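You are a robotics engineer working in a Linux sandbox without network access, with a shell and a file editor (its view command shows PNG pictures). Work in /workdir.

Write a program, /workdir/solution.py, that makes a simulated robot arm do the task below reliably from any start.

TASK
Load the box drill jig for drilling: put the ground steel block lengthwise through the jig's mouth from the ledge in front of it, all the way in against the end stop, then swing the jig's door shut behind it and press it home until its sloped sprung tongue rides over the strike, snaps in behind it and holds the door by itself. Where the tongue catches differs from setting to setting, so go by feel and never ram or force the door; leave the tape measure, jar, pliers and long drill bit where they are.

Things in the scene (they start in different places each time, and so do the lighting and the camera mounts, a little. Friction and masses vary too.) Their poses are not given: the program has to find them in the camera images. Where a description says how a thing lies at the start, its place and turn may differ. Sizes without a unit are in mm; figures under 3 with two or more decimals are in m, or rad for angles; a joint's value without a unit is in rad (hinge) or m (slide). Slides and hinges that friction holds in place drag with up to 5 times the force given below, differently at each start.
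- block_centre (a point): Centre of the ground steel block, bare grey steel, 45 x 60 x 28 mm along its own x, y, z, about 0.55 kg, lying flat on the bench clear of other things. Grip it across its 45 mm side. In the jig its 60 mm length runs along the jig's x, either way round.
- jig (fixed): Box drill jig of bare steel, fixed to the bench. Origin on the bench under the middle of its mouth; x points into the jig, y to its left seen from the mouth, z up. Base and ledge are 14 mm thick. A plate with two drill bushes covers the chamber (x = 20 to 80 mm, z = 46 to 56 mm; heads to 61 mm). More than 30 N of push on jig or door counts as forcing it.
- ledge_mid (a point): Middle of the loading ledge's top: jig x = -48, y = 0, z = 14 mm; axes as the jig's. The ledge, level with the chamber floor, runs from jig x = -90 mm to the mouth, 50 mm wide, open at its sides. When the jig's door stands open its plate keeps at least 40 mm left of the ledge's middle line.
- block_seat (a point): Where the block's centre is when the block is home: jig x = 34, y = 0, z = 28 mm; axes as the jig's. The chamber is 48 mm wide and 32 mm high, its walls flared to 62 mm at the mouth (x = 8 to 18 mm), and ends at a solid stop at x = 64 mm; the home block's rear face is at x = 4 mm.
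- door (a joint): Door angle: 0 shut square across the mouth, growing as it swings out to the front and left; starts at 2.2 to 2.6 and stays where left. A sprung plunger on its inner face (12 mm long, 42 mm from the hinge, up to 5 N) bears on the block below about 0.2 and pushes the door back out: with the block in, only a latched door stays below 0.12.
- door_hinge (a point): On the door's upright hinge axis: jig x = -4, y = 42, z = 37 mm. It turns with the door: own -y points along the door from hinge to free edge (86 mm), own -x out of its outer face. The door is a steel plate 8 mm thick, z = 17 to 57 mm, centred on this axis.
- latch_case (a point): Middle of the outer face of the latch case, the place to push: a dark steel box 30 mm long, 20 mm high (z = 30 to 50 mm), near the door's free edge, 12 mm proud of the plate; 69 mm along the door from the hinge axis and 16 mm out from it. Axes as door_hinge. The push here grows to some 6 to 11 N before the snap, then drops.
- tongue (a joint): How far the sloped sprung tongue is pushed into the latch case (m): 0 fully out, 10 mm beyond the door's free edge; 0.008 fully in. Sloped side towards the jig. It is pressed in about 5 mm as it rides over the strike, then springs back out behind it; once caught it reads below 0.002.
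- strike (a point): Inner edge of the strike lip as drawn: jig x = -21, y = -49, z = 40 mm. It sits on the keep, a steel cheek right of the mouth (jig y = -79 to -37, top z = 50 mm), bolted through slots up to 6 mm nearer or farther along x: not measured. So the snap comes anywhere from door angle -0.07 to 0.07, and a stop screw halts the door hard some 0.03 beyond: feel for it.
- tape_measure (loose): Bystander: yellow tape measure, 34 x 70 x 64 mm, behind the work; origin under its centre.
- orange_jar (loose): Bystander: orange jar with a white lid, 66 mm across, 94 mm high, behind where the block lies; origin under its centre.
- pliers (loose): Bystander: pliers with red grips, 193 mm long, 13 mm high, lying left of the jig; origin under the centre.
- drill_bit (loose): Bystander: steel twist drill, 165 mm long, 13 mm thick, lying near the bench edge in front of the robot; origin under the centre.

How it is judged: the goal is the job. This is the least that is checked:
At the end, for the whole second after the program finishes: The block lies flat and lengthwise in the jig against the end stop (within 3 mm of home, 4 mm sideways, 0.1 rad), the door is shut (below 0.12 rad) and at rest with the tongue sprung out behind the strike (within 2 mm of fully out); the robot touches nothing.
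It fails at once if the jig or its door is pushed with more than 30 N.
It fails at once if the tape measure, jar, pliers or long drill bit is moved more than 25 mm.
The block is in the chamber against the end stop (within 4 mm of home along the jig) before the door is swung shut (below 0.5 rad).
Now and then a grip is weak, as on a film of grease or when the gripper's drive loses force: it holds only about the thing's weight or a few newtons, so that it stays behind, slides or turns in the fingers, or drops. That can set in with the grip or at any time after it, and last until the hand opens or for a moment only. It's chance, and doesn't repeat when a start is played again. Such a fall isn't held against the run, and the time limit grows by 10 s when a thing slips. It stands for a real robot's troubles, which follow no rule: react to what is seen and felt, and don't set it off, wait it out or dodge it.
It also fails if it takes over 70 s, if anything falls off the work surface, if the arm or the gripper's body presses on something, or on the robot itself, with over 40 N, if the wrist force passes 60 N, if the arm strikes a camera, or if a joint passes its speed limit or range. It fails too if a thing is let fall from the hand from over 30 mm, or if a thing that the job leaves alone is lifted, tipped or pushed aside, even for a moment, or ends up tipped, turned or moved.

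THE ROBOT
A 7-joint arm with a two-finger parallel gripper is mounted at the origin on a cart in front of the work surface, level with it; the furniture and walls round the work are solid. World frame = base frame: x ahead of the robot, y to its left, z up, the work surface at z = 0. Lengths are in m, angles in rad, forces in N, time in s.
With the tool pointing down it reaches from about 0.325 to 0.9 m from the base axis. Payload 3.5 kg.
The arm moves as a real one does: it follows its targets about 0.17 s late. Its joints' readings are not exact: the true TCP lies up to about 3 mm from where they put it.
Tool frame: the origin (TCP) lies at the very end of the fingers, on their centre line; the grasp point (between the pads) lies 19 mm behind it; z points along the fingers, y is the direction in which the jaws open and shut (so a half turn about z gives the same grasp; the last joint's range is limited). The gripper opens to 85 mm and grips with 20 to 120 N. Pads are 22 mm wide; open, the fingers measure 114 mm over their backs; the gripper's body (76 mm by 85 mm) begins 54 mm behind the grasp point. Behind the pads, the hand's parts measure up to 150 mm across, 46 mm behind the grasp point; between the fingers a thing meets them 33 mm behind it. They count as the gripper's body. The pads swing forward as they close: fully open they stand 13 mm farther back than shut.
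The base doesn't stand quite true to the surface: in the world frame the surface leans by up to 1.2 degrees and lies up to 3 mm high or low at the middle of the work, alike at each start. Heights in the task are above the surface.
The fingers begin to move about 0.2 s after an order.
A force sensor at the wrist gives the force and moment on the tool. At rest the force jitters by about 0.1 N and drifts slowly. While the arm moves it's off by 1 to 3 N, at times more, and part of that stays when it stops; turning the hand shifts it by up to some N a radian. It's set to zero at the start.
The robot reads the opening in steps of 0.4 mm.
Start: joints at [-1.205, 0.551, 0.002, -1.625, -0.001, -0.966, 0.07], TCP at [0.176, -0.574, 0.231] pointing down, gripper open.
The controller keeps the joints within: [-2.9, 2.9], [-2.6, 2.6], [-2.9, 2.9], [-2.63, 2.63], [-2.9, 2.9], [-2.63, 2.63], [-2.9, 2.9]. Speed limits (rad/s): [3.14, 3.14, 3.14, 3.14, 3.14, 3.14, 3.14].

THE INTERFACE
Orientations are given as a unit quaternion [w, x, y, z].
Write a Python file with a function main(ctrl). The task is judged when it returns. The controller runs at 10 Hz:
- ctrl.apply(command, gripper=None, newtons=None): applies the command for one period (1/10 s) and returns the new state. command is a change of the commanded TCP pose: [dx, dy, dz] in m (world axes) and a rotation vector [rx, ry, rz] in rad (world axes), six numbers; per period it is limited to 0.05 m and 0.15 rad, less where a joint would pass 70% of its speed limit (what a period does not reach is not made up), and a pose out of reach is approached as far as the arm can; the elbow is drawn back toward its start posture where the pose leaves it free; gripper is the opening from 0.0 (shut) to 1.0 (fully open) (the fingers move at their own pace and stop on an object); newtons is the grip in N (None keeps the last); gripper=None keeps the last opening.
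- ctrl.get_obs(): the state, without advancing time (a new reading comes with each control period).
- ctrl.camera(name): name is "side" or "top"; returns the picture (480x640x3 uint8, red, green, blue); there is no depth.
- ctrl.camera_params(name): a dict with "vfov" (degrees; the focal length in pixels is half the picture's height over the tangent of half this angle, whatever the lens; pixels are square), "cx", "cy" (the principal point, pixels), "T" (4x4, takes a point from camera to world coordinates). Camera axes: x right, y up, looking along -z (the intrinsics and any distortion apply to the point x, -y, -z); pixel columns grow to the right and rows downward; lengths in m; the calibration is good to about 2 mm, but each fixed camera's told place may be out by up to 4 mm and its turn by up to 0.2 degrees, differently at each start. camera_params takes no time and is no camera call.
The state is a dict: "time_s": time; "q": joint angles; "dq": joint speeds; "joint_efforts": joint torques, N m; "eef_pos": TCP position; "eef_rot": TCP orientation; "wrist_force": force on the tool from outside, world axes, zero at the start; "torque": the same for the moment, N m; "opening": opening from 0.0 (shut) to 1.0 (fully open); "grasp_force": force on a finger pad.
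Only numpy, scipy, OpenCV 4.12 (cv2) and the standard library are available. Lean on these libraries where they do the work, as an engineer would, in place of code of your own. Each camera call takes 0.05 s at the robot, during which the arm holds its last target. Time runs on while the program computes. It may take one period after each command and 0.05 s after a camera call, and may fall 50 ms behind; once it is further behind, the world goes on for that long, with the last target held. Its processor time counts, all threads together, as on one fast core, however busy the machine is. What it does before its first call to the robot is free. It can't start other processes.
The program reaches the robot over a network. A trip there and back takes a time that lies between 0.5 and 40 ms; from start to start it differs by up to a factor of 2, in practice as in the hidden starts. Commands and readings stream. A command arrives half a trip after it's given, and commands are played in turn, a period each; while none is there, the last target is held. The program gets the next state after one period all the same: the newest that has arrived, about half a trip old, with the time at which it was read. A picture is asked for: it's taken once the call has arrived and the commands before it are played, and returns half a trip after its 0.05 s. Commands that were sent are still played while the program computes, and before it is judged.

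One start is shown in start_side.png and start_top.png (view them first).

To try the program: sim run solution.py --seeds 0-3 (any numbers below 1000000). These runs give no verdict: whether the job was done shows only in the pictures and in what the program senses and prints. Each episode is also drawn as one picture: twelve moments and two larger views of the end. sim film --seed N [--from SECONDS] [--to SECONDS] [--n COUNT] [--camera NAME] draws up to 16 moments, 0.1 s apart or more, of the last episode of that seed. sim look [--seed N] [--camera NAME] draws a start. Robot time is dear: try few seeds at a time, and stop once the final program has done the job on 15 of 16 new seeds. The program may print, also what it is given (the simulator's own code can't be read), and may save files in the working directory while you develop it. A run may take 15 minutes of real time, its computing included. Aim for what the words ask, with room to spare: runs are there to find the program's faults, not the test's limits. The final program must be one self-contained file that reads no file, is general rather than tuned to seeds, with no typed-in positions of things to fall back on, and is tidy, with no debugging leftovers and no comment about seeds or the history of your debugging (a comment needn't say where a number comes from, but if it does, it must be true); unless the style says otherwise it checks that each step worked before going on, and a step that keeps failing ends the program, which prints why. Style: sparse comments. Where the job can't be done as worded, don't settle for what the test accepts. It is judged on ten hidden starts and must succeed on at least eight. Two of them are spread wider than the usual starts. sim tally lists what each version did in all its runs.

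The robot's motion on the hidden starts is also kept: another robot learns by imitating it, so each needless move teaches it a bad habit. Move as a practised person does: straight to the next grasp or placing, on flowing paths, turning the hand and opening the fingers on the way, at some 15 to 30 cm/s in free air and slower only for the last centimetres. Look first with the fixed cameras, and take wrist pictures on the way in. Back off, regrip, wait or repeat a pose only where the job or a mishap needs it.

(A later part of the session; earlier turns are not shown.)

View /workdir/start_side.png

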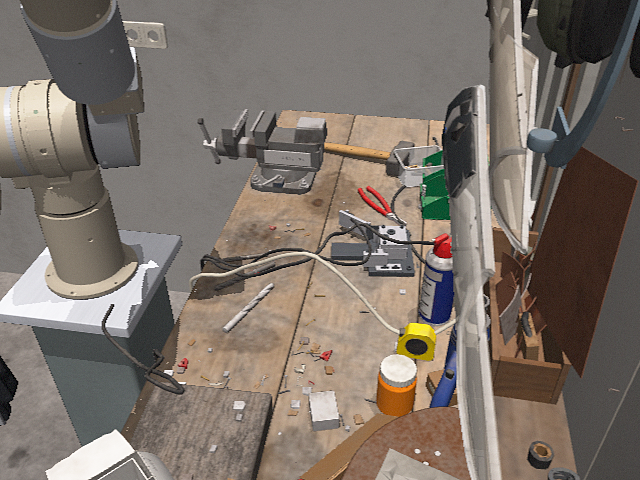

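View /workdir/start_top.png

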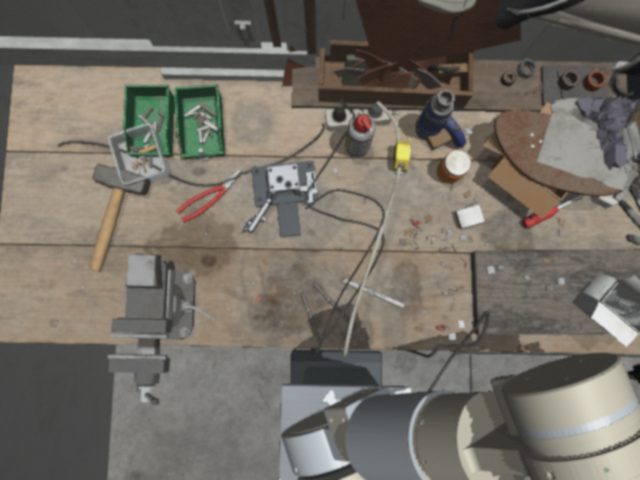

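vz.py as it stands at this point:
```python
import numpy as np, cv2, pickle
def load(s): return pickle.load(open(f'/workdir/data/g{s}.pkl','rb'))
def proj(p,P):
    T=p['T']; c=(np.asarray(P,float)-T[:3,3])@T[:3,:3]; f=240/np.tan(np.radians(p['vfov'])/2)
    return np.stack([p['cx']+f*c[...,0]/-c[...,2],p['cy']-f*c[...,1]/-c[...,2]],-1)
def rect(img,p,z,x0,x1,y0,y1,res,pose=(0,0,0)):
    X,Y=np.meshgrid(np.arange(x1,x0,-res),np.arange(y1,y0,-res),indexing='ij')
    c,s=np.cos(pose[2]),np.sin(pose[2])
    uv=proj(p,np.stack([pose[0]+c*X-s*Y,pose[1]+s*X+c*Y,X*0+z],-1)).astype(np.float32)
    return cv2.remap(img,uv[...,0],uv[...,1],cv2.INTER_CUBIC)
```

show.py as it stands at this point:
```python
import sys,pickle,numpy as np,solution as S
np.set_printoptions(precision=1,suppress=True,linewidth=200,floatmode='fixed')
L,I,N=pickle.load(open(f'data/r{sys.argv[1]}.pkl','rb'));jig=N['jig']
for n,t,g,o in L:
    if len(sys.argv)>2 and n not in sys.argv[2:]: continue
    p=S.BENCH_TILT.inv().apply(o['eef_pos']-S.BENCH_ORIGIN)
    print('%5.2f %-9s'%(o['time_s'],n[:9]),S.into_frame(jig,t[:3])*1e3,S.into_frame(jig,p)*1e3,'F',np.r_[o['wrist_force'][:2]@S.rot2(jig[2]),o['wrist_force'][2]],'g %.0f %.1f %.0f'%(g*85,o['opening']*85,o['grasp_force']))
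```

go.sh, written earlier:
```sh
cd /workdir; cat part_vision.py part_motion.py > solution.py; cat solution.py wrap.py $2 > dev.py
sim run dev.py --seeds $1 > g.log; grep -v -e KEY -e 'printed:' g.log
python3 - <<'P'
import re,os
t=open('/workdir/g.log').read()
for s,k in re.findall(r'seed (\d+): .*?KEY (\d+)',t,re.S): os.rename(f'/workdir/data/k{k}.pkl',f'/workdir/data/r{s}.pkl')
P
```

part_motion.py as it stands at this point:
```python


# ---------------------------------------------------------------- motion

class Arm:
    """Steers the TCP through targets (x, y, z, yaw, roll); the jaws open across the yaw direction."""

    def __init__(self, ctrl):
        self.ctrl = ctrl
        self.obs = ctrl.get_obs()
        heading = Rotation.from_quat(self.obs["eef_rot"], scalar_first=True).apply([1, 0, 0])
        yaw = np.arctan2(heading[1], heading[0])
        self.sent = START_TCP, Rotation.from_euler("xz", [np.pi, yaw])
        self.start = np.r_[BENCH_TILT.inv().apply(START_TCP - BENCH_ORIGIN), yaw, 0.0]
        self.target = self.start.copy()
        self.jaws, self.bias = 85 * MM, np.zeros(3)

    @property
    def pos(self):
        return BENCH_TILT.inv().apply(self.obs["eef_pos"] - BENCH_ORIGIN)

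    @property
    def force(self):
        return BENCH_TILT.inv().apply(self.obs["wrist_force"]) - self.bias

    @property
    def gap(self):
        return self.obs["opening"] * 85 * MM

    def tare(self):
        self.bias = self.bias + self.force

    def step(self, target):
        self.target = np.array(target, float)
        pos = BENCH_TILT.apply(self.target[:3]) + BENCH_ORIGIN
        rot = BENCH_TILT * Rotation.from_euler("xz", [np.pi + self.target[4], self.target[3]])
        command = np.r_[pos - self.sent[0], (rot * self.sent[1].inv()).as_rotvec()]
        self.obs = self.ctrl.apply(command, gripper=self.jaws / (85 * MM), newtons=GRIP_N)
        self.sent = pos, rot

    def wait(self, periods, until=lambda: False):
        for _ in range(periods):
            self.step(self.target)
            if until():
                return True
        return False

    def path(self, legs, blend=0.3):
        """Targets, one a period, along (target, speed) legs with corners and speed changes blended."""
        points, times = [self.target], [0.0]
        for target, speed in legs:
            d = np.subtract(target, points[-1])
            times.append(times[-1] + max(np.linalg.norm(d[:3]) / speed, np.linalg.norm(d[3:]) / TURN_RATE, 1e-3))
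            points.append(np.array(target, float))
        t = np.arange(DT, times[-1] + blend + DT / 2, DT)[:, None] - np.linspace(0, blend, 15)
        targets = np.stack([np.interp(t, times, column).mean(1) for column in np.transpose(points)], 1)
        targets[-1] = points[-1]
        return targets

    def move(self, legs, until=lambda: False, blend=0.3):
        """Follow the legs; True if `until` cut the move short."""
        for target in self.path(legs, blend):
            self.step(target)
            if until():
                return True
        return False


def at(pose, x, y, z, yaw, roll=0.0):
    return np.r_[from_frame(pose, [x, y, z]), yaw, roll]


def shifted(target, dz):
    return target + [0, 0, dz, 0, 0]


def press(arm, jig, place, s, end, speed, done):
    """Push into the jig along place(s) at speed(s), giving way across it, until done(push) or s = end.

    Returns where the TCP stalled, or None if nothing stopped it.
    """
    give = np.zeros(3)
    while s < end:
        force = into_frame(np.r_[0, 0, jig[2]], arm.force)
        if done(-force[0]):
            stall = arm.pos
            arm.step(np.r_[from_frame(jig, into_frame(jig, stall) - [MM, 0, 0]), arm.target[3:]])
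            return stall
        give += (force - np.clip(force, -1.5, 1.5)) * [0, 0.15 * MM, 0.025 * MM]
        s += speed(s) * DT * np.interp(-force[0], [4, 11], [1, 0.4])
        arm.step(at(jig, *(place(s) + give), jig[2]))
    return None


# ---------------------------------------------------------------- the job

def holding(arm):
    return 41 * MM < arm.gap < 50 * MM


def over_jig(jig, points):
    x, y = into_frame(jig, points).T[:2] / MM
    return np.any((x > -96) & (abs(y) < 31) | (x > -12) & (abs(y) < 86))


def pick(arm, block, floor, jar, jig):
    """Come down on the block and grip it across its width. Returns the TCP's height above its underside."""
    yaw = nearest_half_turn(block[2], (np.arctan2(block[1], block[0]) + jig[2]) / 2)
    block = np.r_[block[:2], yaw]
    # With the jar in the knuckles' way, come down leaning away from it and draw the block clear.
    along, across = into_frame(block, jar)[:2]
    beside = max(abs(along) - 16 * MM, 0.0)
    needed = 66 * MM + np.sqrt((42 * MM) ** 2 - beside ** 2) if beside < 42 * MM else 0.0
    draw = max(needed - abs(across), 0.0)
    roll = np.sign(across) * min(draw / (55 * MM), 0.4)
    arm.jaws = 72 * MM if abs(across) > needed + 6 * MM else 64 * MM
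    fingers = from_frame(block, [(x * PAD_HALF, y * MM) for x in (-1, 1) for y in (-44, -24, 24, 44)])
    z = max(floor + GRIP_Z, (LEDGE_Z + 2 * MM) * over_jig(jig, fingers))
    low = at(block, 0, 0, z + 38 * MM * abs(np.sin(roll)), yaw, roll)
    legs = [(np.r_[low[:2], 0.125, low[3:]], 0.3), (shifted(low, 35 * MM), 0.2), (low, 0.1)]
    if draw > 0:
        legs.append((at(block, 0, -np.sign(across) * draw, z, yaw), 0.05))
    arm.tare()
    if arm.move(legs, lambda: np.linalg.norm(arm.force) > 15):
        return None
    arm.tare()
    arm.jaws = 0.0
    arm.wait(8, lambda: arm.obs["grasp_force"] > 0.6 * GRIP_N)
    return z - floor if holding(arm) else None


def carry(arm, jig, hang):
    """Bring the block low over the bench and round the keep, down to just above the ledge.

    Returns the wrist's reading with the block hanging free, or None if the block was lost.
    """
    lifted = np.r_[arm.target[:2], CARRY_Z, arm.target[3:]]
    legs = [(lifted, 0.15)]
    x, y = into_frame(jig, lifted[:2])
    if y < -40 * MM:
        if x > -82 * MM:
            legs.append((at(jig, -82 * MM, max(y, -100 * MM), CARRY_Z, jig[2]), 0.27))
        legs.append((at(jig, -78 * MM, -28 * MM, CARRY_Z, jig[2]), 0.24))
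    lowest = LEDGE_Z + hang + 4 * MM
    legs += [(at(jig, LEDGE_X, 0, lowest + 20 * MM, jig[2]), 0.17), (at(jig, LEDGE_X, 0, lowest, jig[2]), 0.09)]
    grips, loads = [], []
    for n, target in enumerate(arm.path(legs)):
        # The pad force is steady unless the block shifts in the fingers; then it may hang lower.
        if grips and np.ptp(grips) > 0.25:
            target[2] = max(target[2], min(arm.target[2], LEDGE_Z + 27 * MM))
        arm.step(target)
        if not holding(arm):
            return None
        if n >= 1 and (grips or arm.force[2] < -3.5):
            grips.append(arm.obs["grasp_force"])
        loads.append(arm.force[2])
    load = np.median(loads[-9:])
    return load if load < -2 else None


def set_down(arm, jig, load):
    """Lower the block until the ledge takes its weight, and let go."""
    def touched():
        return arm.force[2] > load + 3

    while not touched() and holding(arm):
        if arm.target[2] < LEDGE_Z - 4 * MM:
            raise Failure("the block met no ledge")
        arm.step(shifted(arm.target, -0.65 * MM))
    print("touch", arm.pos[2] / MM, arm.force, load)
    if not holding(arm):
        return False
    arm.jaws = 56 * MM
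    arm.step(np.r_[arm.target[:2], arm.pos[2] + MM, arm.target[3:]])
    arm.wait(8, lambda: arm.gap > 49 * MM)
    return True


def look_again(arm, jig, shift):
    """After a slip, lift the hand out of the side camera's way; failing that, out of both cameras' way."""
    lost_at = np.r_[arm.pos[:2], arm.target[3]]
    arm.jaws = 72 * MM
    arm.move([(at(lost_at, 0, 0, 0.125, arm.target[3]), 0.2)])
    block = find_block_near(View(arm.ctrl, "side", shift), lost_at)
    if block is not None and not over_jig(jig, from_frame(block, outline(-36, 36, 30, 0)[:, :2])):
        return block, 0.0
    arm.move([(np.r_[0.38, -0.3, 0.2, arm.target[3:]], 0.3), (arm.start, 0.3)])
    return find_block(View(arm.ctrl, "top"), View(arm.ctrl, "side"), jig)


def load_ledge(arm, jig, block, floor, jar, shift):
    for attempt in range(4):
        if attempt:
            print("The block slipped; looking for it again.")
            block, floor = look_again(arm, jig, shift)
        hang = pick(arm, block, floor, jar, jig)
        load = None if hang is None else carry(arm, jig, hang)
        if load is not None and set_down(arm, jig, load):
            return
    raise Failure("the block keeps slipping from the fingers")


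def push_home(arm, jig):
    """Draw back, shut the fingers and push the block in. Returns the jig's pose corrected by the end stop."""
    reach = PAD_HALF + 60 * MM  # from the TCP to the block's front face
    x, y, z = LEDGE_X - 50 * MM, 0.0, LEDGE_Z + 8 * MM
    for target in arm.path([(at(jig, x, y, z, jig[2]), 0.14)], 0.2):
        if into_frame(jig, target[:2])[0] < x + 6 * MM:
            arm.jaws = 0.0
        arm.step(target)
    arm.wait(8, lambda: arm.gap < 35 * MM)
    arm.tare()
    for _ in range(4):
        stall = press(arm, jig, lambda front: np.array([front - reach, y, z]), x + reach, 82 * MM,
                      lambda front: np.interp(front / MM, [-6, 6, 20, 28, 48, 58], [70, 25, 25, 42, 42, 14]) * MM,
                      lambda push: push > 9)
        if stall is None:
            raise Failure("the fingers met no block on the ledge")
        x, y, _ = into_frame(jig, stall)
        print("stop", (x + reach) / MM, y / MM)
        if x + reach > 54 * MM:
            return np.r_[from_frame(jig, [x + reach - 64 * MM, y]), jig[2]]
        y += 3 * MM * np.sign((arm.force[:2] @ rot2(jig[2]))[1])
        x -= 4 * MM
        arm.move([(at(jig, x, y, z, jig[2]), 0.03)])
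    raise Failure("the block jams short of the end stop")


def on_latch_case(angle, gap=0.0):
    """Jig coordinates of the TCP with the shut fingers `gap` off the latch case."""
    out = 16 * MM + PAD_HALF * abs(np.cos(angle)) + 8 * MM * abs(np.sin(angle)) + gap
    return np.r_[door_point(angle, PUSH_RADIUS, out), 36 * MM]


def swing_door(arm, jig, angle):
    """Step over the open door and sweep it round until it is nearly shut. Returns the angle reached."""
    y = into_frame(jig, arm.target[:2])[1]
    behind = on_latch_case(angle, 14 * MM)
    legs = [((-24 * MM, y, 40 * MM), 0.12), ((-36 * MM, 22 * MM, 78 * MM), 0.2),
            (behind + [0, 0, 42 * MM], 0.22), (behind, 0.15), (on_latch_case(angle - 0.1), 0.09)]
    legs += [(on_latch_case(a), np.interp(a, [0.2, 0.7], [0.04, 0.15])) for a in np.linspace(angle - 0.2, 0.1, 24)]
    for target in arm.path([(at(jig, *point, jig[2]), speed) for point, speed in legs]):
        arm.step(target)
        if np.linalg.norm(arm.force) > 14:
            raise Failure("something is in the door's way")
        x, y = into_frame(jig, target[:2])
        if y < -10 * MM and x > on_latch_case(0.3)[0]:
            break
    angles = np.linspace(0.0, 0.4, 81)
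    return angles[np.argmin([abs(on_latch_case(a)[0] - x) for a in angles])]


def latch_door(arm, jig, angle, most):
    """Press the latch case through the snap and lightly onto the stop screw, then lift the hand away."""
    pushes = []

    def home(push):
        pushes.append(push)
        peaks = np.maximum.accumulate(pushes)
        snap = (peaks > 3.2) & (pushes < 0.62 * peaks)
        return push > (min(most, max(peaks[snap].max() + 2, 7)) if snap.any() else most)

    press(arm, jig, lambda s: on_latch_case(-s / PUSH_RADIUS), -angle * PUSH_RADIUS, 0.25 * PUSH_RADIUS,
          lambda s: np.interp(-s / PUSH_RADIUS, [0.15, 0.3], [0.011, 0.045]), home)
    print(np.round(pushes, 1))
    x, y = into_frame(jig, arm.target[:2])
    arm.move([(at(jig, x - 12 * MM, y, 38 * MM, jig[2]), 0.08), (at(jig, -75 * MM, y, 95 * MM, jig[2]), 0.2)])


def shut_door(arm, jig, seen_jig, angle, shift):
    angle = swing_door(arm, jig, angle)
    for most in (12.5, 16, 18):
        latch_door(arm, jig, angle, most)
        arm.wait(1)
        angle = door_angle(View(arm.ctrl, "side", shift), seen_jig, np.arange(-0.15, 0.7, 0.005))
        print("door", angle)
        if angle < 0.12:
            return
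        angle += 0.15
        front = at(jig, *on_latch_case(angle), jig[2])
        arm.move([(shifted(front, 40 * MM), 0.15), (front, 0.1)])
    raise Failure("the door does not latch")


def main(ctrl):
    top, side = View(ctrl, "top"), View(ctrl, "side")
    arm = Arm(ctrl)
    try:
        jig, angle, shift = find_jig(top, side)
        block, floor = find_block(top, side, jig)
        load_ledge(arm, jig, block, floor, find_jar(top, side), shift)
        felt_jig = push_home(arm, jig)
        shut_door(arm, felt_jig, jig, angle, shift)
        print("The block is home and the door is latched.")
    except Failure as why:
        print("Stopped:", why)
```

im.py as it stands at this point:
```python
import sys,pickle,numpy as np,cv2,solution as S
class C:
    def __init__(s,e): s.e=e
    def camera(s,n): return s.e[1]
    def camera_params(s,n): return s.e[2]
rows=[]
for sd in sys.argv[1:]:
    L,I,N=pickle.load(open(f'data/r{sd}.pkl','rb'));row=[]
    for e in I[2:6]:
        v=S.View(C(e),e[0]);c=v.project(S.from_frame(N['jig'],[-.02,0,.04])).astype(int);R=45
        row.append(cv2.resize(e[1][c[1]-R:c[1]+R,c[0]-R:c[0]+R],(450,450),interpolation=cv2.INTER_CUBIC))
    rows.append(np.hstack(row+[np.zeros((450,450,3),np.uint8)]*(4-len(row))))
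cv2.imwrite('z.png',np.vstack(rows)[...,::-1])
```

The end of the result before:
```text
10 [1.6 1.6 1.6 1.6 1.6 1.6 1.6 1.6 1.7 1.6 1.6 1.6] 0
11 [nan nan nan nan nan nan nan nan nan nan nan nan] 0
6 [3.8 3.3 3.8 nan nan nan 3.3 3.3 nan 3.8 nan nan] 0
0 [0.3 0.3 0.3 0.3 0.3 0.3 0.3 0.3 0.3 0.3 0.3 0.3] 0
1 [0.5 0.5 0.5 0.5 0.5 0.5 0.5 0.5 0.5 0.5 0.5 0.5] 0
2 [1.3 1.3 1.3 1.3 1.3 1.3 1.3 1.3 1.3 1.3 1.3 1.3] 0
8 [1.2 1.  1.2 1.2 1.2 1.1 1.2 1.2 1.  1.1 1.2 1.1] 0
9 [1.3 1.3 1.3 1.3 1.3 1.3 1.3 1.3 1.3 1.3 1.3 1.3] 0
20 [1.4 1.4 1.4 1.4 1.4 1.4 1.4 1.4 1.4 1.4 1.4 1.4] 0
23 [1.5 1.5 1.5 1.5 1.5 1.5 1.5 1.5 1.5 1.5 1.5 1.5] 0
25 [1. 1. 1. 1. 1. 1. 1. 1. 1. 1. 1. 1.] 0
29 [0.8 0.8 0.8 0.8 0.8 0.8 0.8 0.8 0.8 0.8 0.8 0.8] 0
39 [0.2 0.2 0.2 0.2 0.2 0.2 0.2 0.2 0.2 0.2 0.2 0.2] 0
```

```bash
cd /workdir; python3 - <<'E'
m=open('part_motion.py').read()
def rep(a,b):
    global m
    assert a in m,a
    m=m.replace(a,b)
rep('''    arm.jaws = 0.0
    arm.wait(8, lambda: arm.obs["grasp_force"] > 0.6 * GRIP_N)
    return z - floor if holding(arm) else None
''','''    if not close_on_block(arm) and holding(arm):
        print("The grip feels weak; gripping again.")
        arm.jaws = 56 * MM
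        arm.wait(8, lambda: arm.gap > 51 * MM)
        close_on_block(arm)
    return z - floor if holding(arm) else None
''')
rep('''def over_jig(''','''def close_on_block(arm):
    arm.jaws = 0.0
    return arm.wait(6, lambda: arm.obs["grasp_force"] > 0.6 * GRIP_N)


def over_jig(''')
rep('''    """Come down on the block and grip it across its width. Returns the TCP's height above its underside."""''',
'''    """Grip the block across its width. Returns the TCP's height above its underside, or None on a miss."""''')
rep('''    grips, loads = [], []
''','''    grips, loads, slid = [], [], False
''')
rep('''        # The pad force is steady unless the block shifts in the fingers; then it may hang lower.
        if grips and np.ptp(grips) > 0.25:
''','''        if slid:
''')
rep('''        if n >= 1 and (grips or arm.force[2] < -3.5):
            grips.append(arm.obs["grasp_force"])
        loads.append(arm.force[2])
''','''        if n > 0:
            grips.append(arm.obs["grasp_force"])
            loads.append(arm.force[2])
            # The pad force is steady unless the block shifts in the fingers; then it may hang lower.
            slid = np.ptp(grips) > 0.25
    if slid:
        print("The block may have slid in the fingers; feeling for the ledge from higher up.")
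''')
rep('''    print("touch", arm.pos[2] / MM, arm.force, load)
''','')
rep('''        print("stop", (x + reach) / MM, y / MM)
        if x + reach > 54 * MM:
''','''        if x + reach > 54 * MM:
            print(f"The block is against the end stop, felt at jig x = {(x + reach) / MM:.1f} mm.")
''')
rep('''    print(np.round(pushes, 1))
''','')
rep('''        arm.wait(1)
        angle = door''','''        angle = door''')
rep('''        print("door", angle)
        if angle < 0.12:
''','''        if angle < 0.12:
            print(f"The door is latched: it stays at {angle:.2f} rad by itself.")
''')
rep('''        print("The block is home and the door is latched.")
''','')
rep('''    def move(self, legs, until=lambda: False, blend=0.3):''','''    def move(self, legs, until=lambda: False):''')
rep("self.path(legs, blend)","self.path(legs)")
rep('''    return np.r_[from_frame(pose, [x, y, z]), yaw, roll]''','''    """An arm target at a point given in the frame of `pose`."""
    return np.r_[from_frame(pose, [x, y, z]), yaw, roll]''')
rep('''    for most in (12.5, 16, 18):
        latch_door(arm, jig, angle, most)
''','''    for attempt, most in enumerate((12.5, 15, 17)):
        if attempt:
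            angle += 0.15
            front = at(jig, *on_latch_case(angle), jig[2])
            arm.move([(shifted(front, 40 * MM), 0.15), (front, 0.1)])
        latch_door(arm, jig, angle, most)
''')
rep('''        angle += 0.15
        front = at(jig, *on_latch_case(angle), jig[2])
        arm.move([(shifted(front, 40 * MM), 0.15), (front, 0.1)])
    raise''','''    raise''')
rep('''    arm.jaws = 56 * MM
    arm.step(np.r_[arm.target[:2], arm.pos[2] + MM, arm.target[3:]])
    arm.wait(8, lambda: arm.gap > 49 * MM)
    return True''','''    arm.jaws = 56 * MM
    arm.step(np.r_[arm.target[:2], arm.pos[2] + 0.5 * MM, arm.target[3:]])
    if not arm.wait(8, lambda: arm.gap > 49 * MM):
        raise Failure("the fingers do not open")
    return True''')
open('part_motion.py','w').write(m)
E
bash go.sh 22,23,28,29,39; cat > sm.py <<'E'
import sys,pickle,numpy as np,solution as S
np.set_printoptions(precision=1,suppress=True,linewidth=200)
for sd in sys.argv[1:]:
    L,I,N=pickle.load(open(f'data/r{sd}.pkl','rb'));jig=N['jig'];out=[]
    f0=[o for n,t,g,o in L if n=='push_home'][8]['wrist_force']
    for ph in ('set_down','push_home','swing_door','latch_door'):
        out.append(max(np.linalg.norm(o['wrist_force']-f0) for n,t,g,o in L if n==ph))
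    X=lambda ph:max(S.into_frame(jig,S.BENCH_TILT.inv().apply(o['eef_pos']-S.BENCH_ORIGIN))[0] for n,t,g,o in L if n==ph)
    dx=X('push_home')+.007
    print(sd,np.array(out),'stop angle %.3f'%(-(X('latch_door')-dx+.031)/.068),'G ptp %.2f'%np.ptp([o['grasp_force'] for n,t,g,o in L if n=='carry'][1:]),'q3 %.2f q7 %.2f'%tuple(np.max([abs(o['q'][[2,6]]) for *_,o in L],0)),'roll %.2f'%max(abs(t[4]) for n,t,g,o in L))
E
python3 sm.py 22 23 28 29 39 0 1 3 7 8 9; sim tally | tail -5
```

```text
seed 22: ran (17.64 s, 0.18 s of it while the program computed)
  peaks (forces smoothed over 0.04 s; joint_speed as a share of its limit): {'wrist_N': 15.53, 'joint_speed': 0.21}
    The block is against the end stop, felt at jig x = 64.9 mm.
    The door is latched: it stays at 0.03 rad by itself.
seed 23: ran (17.93 s, 0.17 s of it while the program computed)
  peaks (forces smoothed over 0.04 s; joint_speed as a share of its limit): {'wrist_N': 15.06, 'joint_speed': 0.17}
    The block is against the end stop, felt at jig x = 63.5 mm.
    The door is latched: it stays at 0.01 rad by itself.
seed 28: ran (17.23 s, 0.17 s of it while the program computed)
  peaks (forces smoothed over 0.04 s; joint_speed as a share of its limit): {'wrist_N': 15.12, 'joint_speed': 0.15}
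    The block is against the end stop, felt at jig x = 64.0 mm.
    The door is latched: it stays at 0.09 rad by itself.
seed 29: ran (17.36 s, 0.21 s of it while the program computed)
  peaks (forces smoothed over 0.04 s; joint_speed as a share of its limit): {'wrist_N': 15.39, 'joint_speed': 0.25}
    The block is against the end stop, felt at jig x = 64.8 mm.
    The door is latched: it stays at 0.04 rad by itself.
seed 39: ran (18.07 s, 0.22 s of it while the program computed)
  peaks (forces smoothed over 0.04 s; joint_speed as a share of its limit): {'wrist_N': 17.45, 'joint_speed': 0.27}
    The block is against the end stop, felt at jig x = 61.1 mm.
    The door is latched: it stays at -0.01 rad by itself.
seed 22 drawn, picture: /workdir/pics/film_40_22.png
seed 23 drawn, picture: /workdir/pics/film_40_23.png
seed 28 drawn, picture: /workdir/pics/film_40_28.png
seed 29 drawn, picture: /workdir/pics/film_40_29.png
seed 39 drawn, picture: /workdir/pics/film_40_39.png
5 run
22 [ 7.9 15.2  5.9 13.3] stop angle -0.025 G ptp 0.12 q3 0.26 q7 1.28 roll 0.00
23 [ 6.  15.   5.9 11. ] stop angle -0.052 G ptp 0.13 q3 0.14 q7 0.92 roll 0.00
28 [ 6.5 15.3  6.4 13.2] stop angle 0.036 G ptp 0.22 q3 0.16 q7 0.57 roll 0.15
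29 [12.5 15.1  5.5 12.4] stop angle 0.023 G ptp 0.10 q3 0.11 q7 0.94 roll 0.00
39 [ 6.7 15.2  6.5 13.3] stop angle -0.041 G ptp 0.05 q3 0.30 q7 1.14 roll 0.00
0 [ 6.  17.6  7.5 16.3] stop angle -0.062 G ptp 0.09 q3 0.20 q7 0.59 roll 0.00
1 [ 8.2 15.8  6.6 13. ] stop angle -0.004 G ptp 0.12 q3 0.38 q7 1.16 roll 0.00
3 [ 7.9 14.   6.3 15.4] stop angle 0.030 G ptp 0.05 q3 0.25 q7 0.88 roll 0.00
7 [12.7 16.2  5.5 12.6] stop angle -0.002 G ptp 0.12 q3 0.13 q7 1.23 roll 0.00
8 [ 8.2 15.6  6.8 12.8] stop angle -0.067 G ptp 0.04 q3 0.24 q7 0.55 roll 0.00
9 [ 6.5 15.9  5.3 12.6] stop angle -0.057 G ptp 0.08 q3 0.18 q7 0.78 roll 0.00
version 11, dev.py: 1 runs, on seeds 10; peak wrist force 16 N, highest fall 0 mm, largest shift of a thing to be left alone 0 mm
version 12, dev.py: 1 runs, on seeds 11; peak wrist force 18 N, highest fall 11 mm, largest shift of a thing to be left alone 0 mm
version 13, dev.py: 1 runs, on seeds 6; peak wrist force 15 N, highest fall 15 mm, largest shift of a thing to be left alone 0 mm
version 14, dev.py: 5 runs, on seeds 22-23,28-29,39; peak wrist force 17 N, highest fall 0 mm, largest shift of a thing to be left alone 0 mm
The program as it stands hasn't run.
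```

```bash
cd /workdir; python3 - <<'E'
from vz import *
d=load(8);R=[]
for z in (0.0,0.08,0.13):
    row=[]
    for c in('top','side'):
        a=rect(d[c],d[c+'_p'],z,0.25,0.7,0.2,0.7,0.001).copy()
        for k in range(0,500,50): cv2.line(a,(k,0),(k,450),(0,160,255),1);cv2.line(a,(0,k),(500,k),(0,160,255),1)
        row.append(a)
    R.append(np.vstack(row))
cv2.imwrite('z.png',np.hstack(R)[...,::-1])
E
```

View /workdir/z.png

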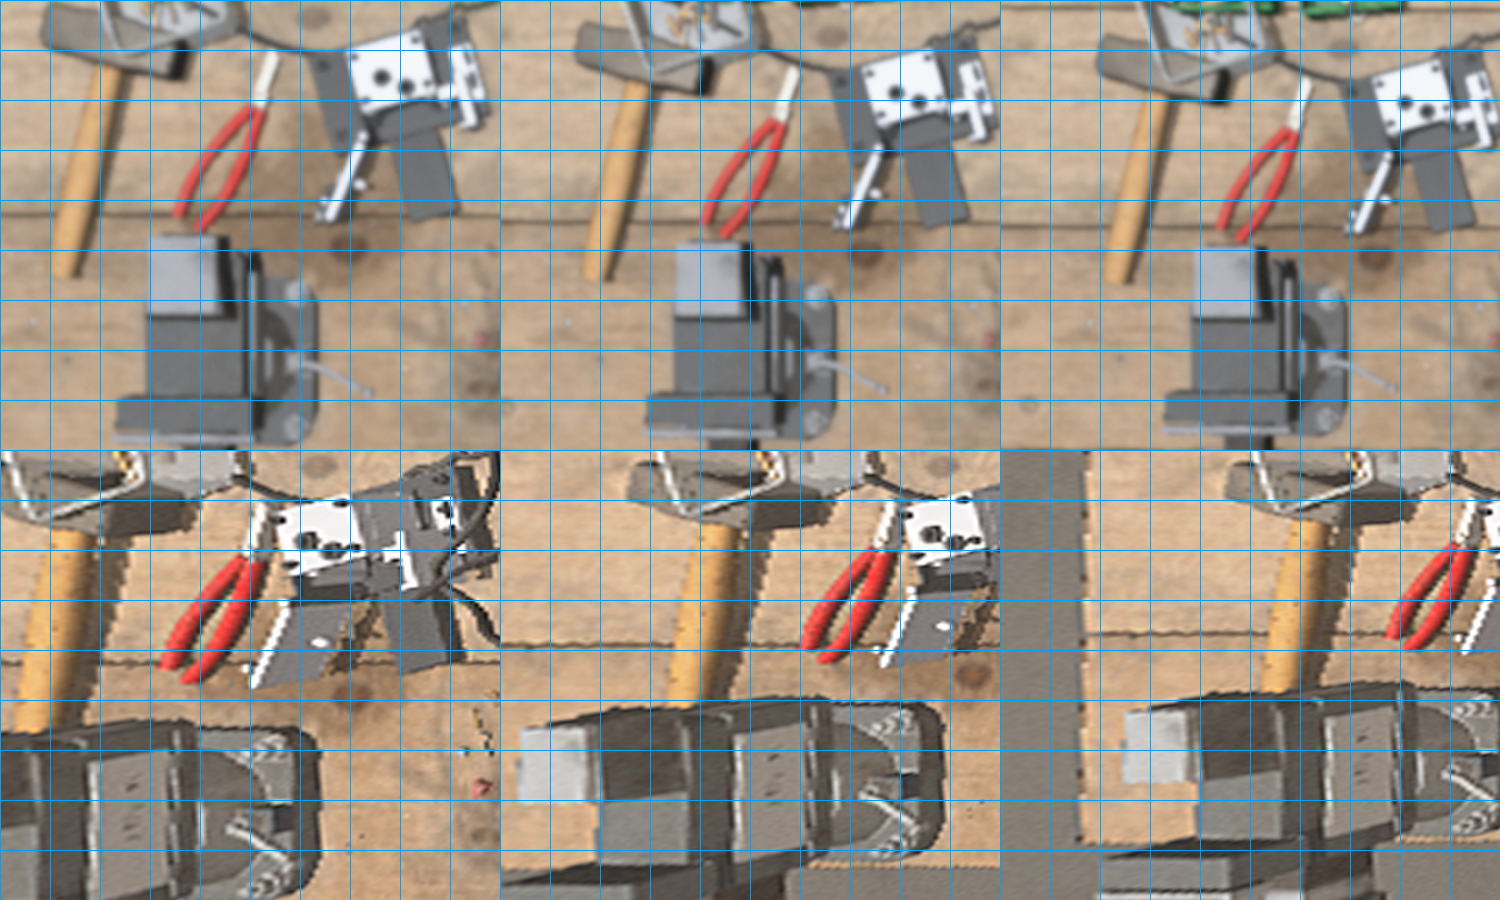

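```bash
cd /workdir; for s in $(seq 44 139); do sim look --seed $s --camera top; done | awk '{print $2}' >> looks.txt; cat > c7.py <<'E'
import cv2,numpy as np,solution as S
from vz import load
d=load(8);ref=cv2.cvtColor(d['top'],cv2.COLOR_RGB2GRAY);sf=cv2.SIFT_create(contrastThreshold=.01);mask=np.zeros_like(ref);mask[60:345]=1
k0,d0=sf.detectAndCompute(ref,mask)
class C:
    def __init__(s,i): s.i=i
    def camera(s,n): return s.i
    def camera_params(s,n): return d['top_p']
out=[]
for n,f in enumerate(open('looks.txt')):
    im=cv2.imread(f.strip());k,de=sf.detectAndCompute(cv2.cvtColor(im,cv2.COLOR_BGR2GRAY),None)
    M=[a for a,b in cv2.BFMatcher().knnMatch(de,d0,k=2) if a.distance<.75*b.distance]
    H,_=cv2.findHomography(np.float32([k[m.queryIdx].pt for m in M]),np.float32([k0[m.trainIdx].pt for m in M]),cv2.RANSAC,2)
    v=S.View(C(cv2.warpPerspective(im,H,(640,480),flags=cv2.INTER_CUBIC)[...,::-1]),'top')
    try: jig,a,_=S.find_jig(v,v); b,_=S.find_block(v,v,jig)
    except S.Failure as e: print(n+20,e);continue
    P=np.array([S.from_frame(jig,S.on_latch_case(t,.014)[:2]) for t in np.linspace(a,1,20)])
    P=np.r_[P,P+S.rot2(jig[2])@[0,.025]]  # body ~ circle r 42, knuckles reach 65
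    dist=np.linalg.norm(np.maximum(np.c_[P[:,0]-.45,.415-P[:,1]],0),axis=1).min()-.042
    q=S.fit_jig(v,jig,.002)[1];qb=S.fit_edges(v,b,[(v.bright,S.outline(-30,30,22.5,28))],.002)[1]
    out.append([n+20,*jig,a,*b[:2],dist,q,qb])
o=np.array(out);np.set_printoptions(precision=3,suppress=True,linewidth=200)
print(o.min(0),o.max(0));print(o[np.argsort(o[:,7])[:8]]);print(o[np.argsort(o[:,8])[:4]]);print(o[np.argsort(o[:,9])[:4]])
E
python3 c7.py
```

```text
[20.     0.469  0.012 -0.198  2.18   0.382 -0.361 -0.026  0.768  0.562] [139.      0.659   0.309   0.397   2.61    0.744   0.353   0.227   0.956   1.   ]
[[ 48.      0.521   0.271   0.217   2.49    0.476  -0.27   -0.026   0.884   1.   ]
 [ 54.      0.509   0.264   0.146   2.55    0.65   -0.299  -0.026   0.885   1.   ]
 [ 57.      0.52    0.276   0.003   2.31    0.413  -0.224  -0.023   0.929   0.941]
 [ 91.      0.537   0.289  -0.026   2.35    0.442  -0.218  -0.017   0.912   1.   ]
 [138.      0.553   0.278   0.362   2.22    0.522  -0.17   -0.015   0.942   1.   ]
 [ 89.      0.548   0.302  -0.189   2.31    0.479  -0.146  -0.005   0.942   0.971]
 [105.      0.549   0.267   0.102   2.42    0.484  -0.191  -0.001   0.888   1.   ]
 [ 88.      0.549   0.258   0.213   2.28    0.423  -0.254   0.001   0.916   1.   ]]
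[[ 79.      0.616   0.21   -0.176   2.26    0.576  -0.126   0.102   0.768   0.809]
 [ 69.      0.58    0.26    0.248   2.22    0.501  -0.198   0.021   0.783   1.   ]
 [134.      0.604   0.209   0.274   2.31    0.45   -0.151   0.072   0.783   1.   ]
 [ 39.      0.572   0.24   -0.008   2.58    0.399  -0.19    0.039   0.796   0.941]]
[[ 45.      0.63    0.107   0.285   2.36    0.744   0.353   0.168   0.923   0.562]
 [ 29.      0.533   0.065  -0.043   2.18    0.492  -0.09    0.172   0.831   0.686]
 [ 97.      0.627   0.132   0.387   2.35    0.57   -0.071   0.144   0.873   0.769]
 [100.      0.572   0.088  -0.176   2.47    0.475  -0.094   0.169   0.907   0.784]]
```

```bash
cd /workdir; python3 - <<'E'
import cv2,numpy as np
F=[f.strip() for f in open('looks.txt')]
cv2.imwrite('z.png',np.vstack([np.hstack([cv2.resize(cv2.imread(F[s-20])[90:360,100:540],None,fx=2,fy=2,interpolation=cv2.INTER_CUBIC) for s in r]) for r in((45,54),(97,48))]))
m=open('part_motion.py').read()
a=m.index('    y = into_frame(jig, arm.target[:2])[1]\n    behind');b=m.index('        arm.step(target)\n        if np.linalg.norm(arm.force) > 14')
m=m[:a]+'''    # At the near left of the bench, lean the hand to the right so that its knuckles clear the vice.
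    x, y, _ = from_frame(jig, on_latch_case(angle))
    lean = np.interp(y, [0.31, 0.37], [0, 0.35]) * np.interp(x, [0.51, 0.57], [1, 0])
    behind = on_latch_case(angle, (14 + 18 * lean) * MM)
    y = into_frame(jig, arm.target[:2])[1]
    legs = [((-24 * MM, y, 40 * MM), 0.0, 0.12), ((-36 * MM, 22 * MM, 78 * MM), lean / 3, 0.2),
            (behind + [0, 0, 42 * MM], lean, 0.22), (behind, lean, 0.15), (on_latch_case(angle - 0.1), lean, 0.09)]
    legs += [(on_latch_case(a), np.interp(a, [0.8, 1.8], [0, lean]), np.interp(a, [0.2, 0.7], [0.04, 0.15]))
             for a in np.linspace(angle - 0.2, 0.1, 24)]
    for target in arm.path([(at(jig, *point, jig[2], roll), speed) for point, roll, speed in legs]):
'''+m[b:]
open('part_motion.py','w').write(m)
E
bash go.sh 45,48,54; python3 sm.py 45 48 54; python3 show.py 48 swing_door
```

View /workdir/z.png

```text
seed 45: ran (17.54 s, 0.19 s of it while the program computed)
  peaks (forces smoothed over 0.04 s; joint_speed as a share of its limit): {'wrist_N': 15.49, 'joint_speed': 0.22}
    The block is against the end stop, felt at jig x = 64.9 mm.
    The door is latched: it stays at -0.03 rad by itself.
seed 48: ran (18.42 s, 0.17 s of it while the program computed)
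  peaks (forces smoothed over 0.04 s; joint_speed as a share of its limit): {'wrist_N': 14.93, 'joint_speed': 0.27}
    The block is against the end stop, felt at jig x = 62.4 mm.
    The door is latched: it stays at -0.01 rad by itself.
seed 54: ran (18.34 s, 0.18 s of it while the program computed)
  peaks (forces smoothed over 0.04 s; joint_speed as a share of its limit): {'wrist_N': 14.7, 'joint_speed': 0.27}
    The block is against the end stop, felt at jig x = 62.2 mm.
    The door is latched: it stays at 0.05 rad by itself.
seed 45 drawn, picture: /workdir/pics/film_43_45.png
seed 48 drawn, picture: /workdir/pics/film_43_48.png
seed 54 drawn, picture: /workdir/pics/film_43_54.png
3 run
45 [ 5.3 15.   5.7 12.8] stop angle -0.031 G ptp 0.12 q3 0.21 q7 0.81 roll 0.00
48 [11.1 15.4  5.3 12.1] stop angle -0.054 G ptp 0.09 q3 0.31 q7 0.68 roll 0.35
54 [ 7.2 14.8  5.5 10.9] stop angle 0.032 G ptp 0.14 q3 0.35 q7 0.34 roll 0.35
11.37 swing_doo [-11.1   1.2  24.0] [-8.2  1.5 22.1] F [-3.6  2.4  3.9] g 0 0.0 2
11.47 swing_doo [-15.2   1.2  28.5] [-8.7  1.1 23.0] F [ 0.9  1.5 -0.5] g 0 0.0 0
11.57 swing_doo [-21.1   3.1  37.2] [-12.5   1.1  26.3] F [ 0.5  0.9 -0.1] g 0 0.0 0
11.67 swing_doo [-27.8   8.0  50.0] [-17.7   2.1  33.2] F [ 1.3  0.1 -0.7] g 0 0.0 0
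11.77 swing_doo [-32.3  17.1  63.4] [-24.2   6.8  44.1] F [-0.7  0.5 -1.0] g 0 0.0 0
11.87 swing_doo [-32.7  31.5  73.1] [-28.8  14.0  57.3] F [-1.2  0.1 -0.9] g 0 0.0 0
11.97 swing_doo [-29.5  49.5  77.7] [-30.4  24.9  69.0] F [-0.8  1.0  0.6] g 0 0.0 0
12.07 swing_doo [-23.5  70.3  78.0] [-29.1  39.9  76.5] F [-0.6 -0.1  0.0] g 0 0.0 0
12.17 swing_doo [-17.1  91.4  78.0] [-25.6  58.3  79.1] F [-0.7  0.8 -0.7] g 0 0.0 0
12.27 swing_doo [-11.6 109.9  76.1] [-20.0  78.5  80.1] F [ 0.4  1.3 -0.3] g 0 0.0 0
12.37 swing_doo [ -8.0 121.8  69.6] [-14.6  97.4  79.1] F [-0.7  0.9  0.6] g 0 0.0 0
12.47 swing_doo [ -6.4 127.2  58.5] [ -9.9 112.2  74.8] F [-0.2  1.5  0.3] g 0 0.0 0
12.57 swing_doo [ -7.7 126.7  46.5] [ -7.3 121.4  65.4] F [ 1.0  2.0 -0.6] g 0 0.0 0
12.67 swing_doo [-11.5 124.4  38.9] [ -7.6 124.9  53.3] F [ 0.6  1.5 -0.7] g 0 0.0 0
12.77 swing_doo [-17.7 120.6  36.0] [-10.4 124.6  43.5] F [ 0.9  0.8 -0.3] g 0 0.0 0
12.87 swing_doo [-26.4 115.7  36.0] [-15.6 122.2  38.3] F [ 0.6  1.6 -0.9] g 0 0.0 0
12.97 swing_doo [-36.7 109.7  36.0] [-21.8 118.8  36.8] F [1.1 3.5 1.7] g 0 -0.0 1
13.07 swing_doo [-47.8 102.0  36.0] [-31.0 113.9  36.9] F [1.1 3.1 1.4] g 0 -0.0 1
13.17 swing_doo [-58.5  91.9  36.0] [-40.9 106.1  37.0] F [1.2 2.8 0.7] g 0 -0.0 1
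13.27 swing_doo [-66.9  79.8  36.0] [-51.1  96.9  37.1] F [1.2 2.1 0.5] g 0 -0.0 1
13.37 swing_doo [-73.0  66.4  36.0] [-60.5  85.8  36.9] F [1.0 2.5 1.3] g 0 -0.0 1
13.47 swing_doo [-76.6  52.1  36.0] [-67.8  72.5  36.5] F [0.7 2.2 0.1] g 0 -0.0 1
13.57 swing_doo [-77.5  37.4  36.0] [-73.8  59.7  36.2] F [-1.2  2.4 -0.3] g 0 -0.0 1
13.67 swing_doo [-75.3  23.1  36.0] [-76.8  47.0  36.4] F [0.8 2.1 0.8] g 0 -0.0 0
13.77 swing_doo [-70.9  10.5  36.0] [-76.7  34.5  36.3] F [ 0.5  2.0 -0.1] g 0 -0.0 0
13.87 swing_doo [-65.3   0.5  36.0] [-74.0  22.2  36.1] F [0.3 2.8 0.2] g 0 -0.0 0
13.97 swing_doo [-59.8  -6.6  36.0] [-69.3  10.7  36.1] F [-0.0  2.6 -0.1] g 0 -0.0 0
14.07 swing_doo [-55.1 -11.4  36.0] [-63.6   0.7  36.3] F [-0.5  2.2 -0.3] g 0 -0.0 1
14.17 swing_doo [-51.1 -14.7  36.0] [-58.1  -6.9  36.4] F [-1.0  2.2 -0.2] g 0 -0.0 0
```

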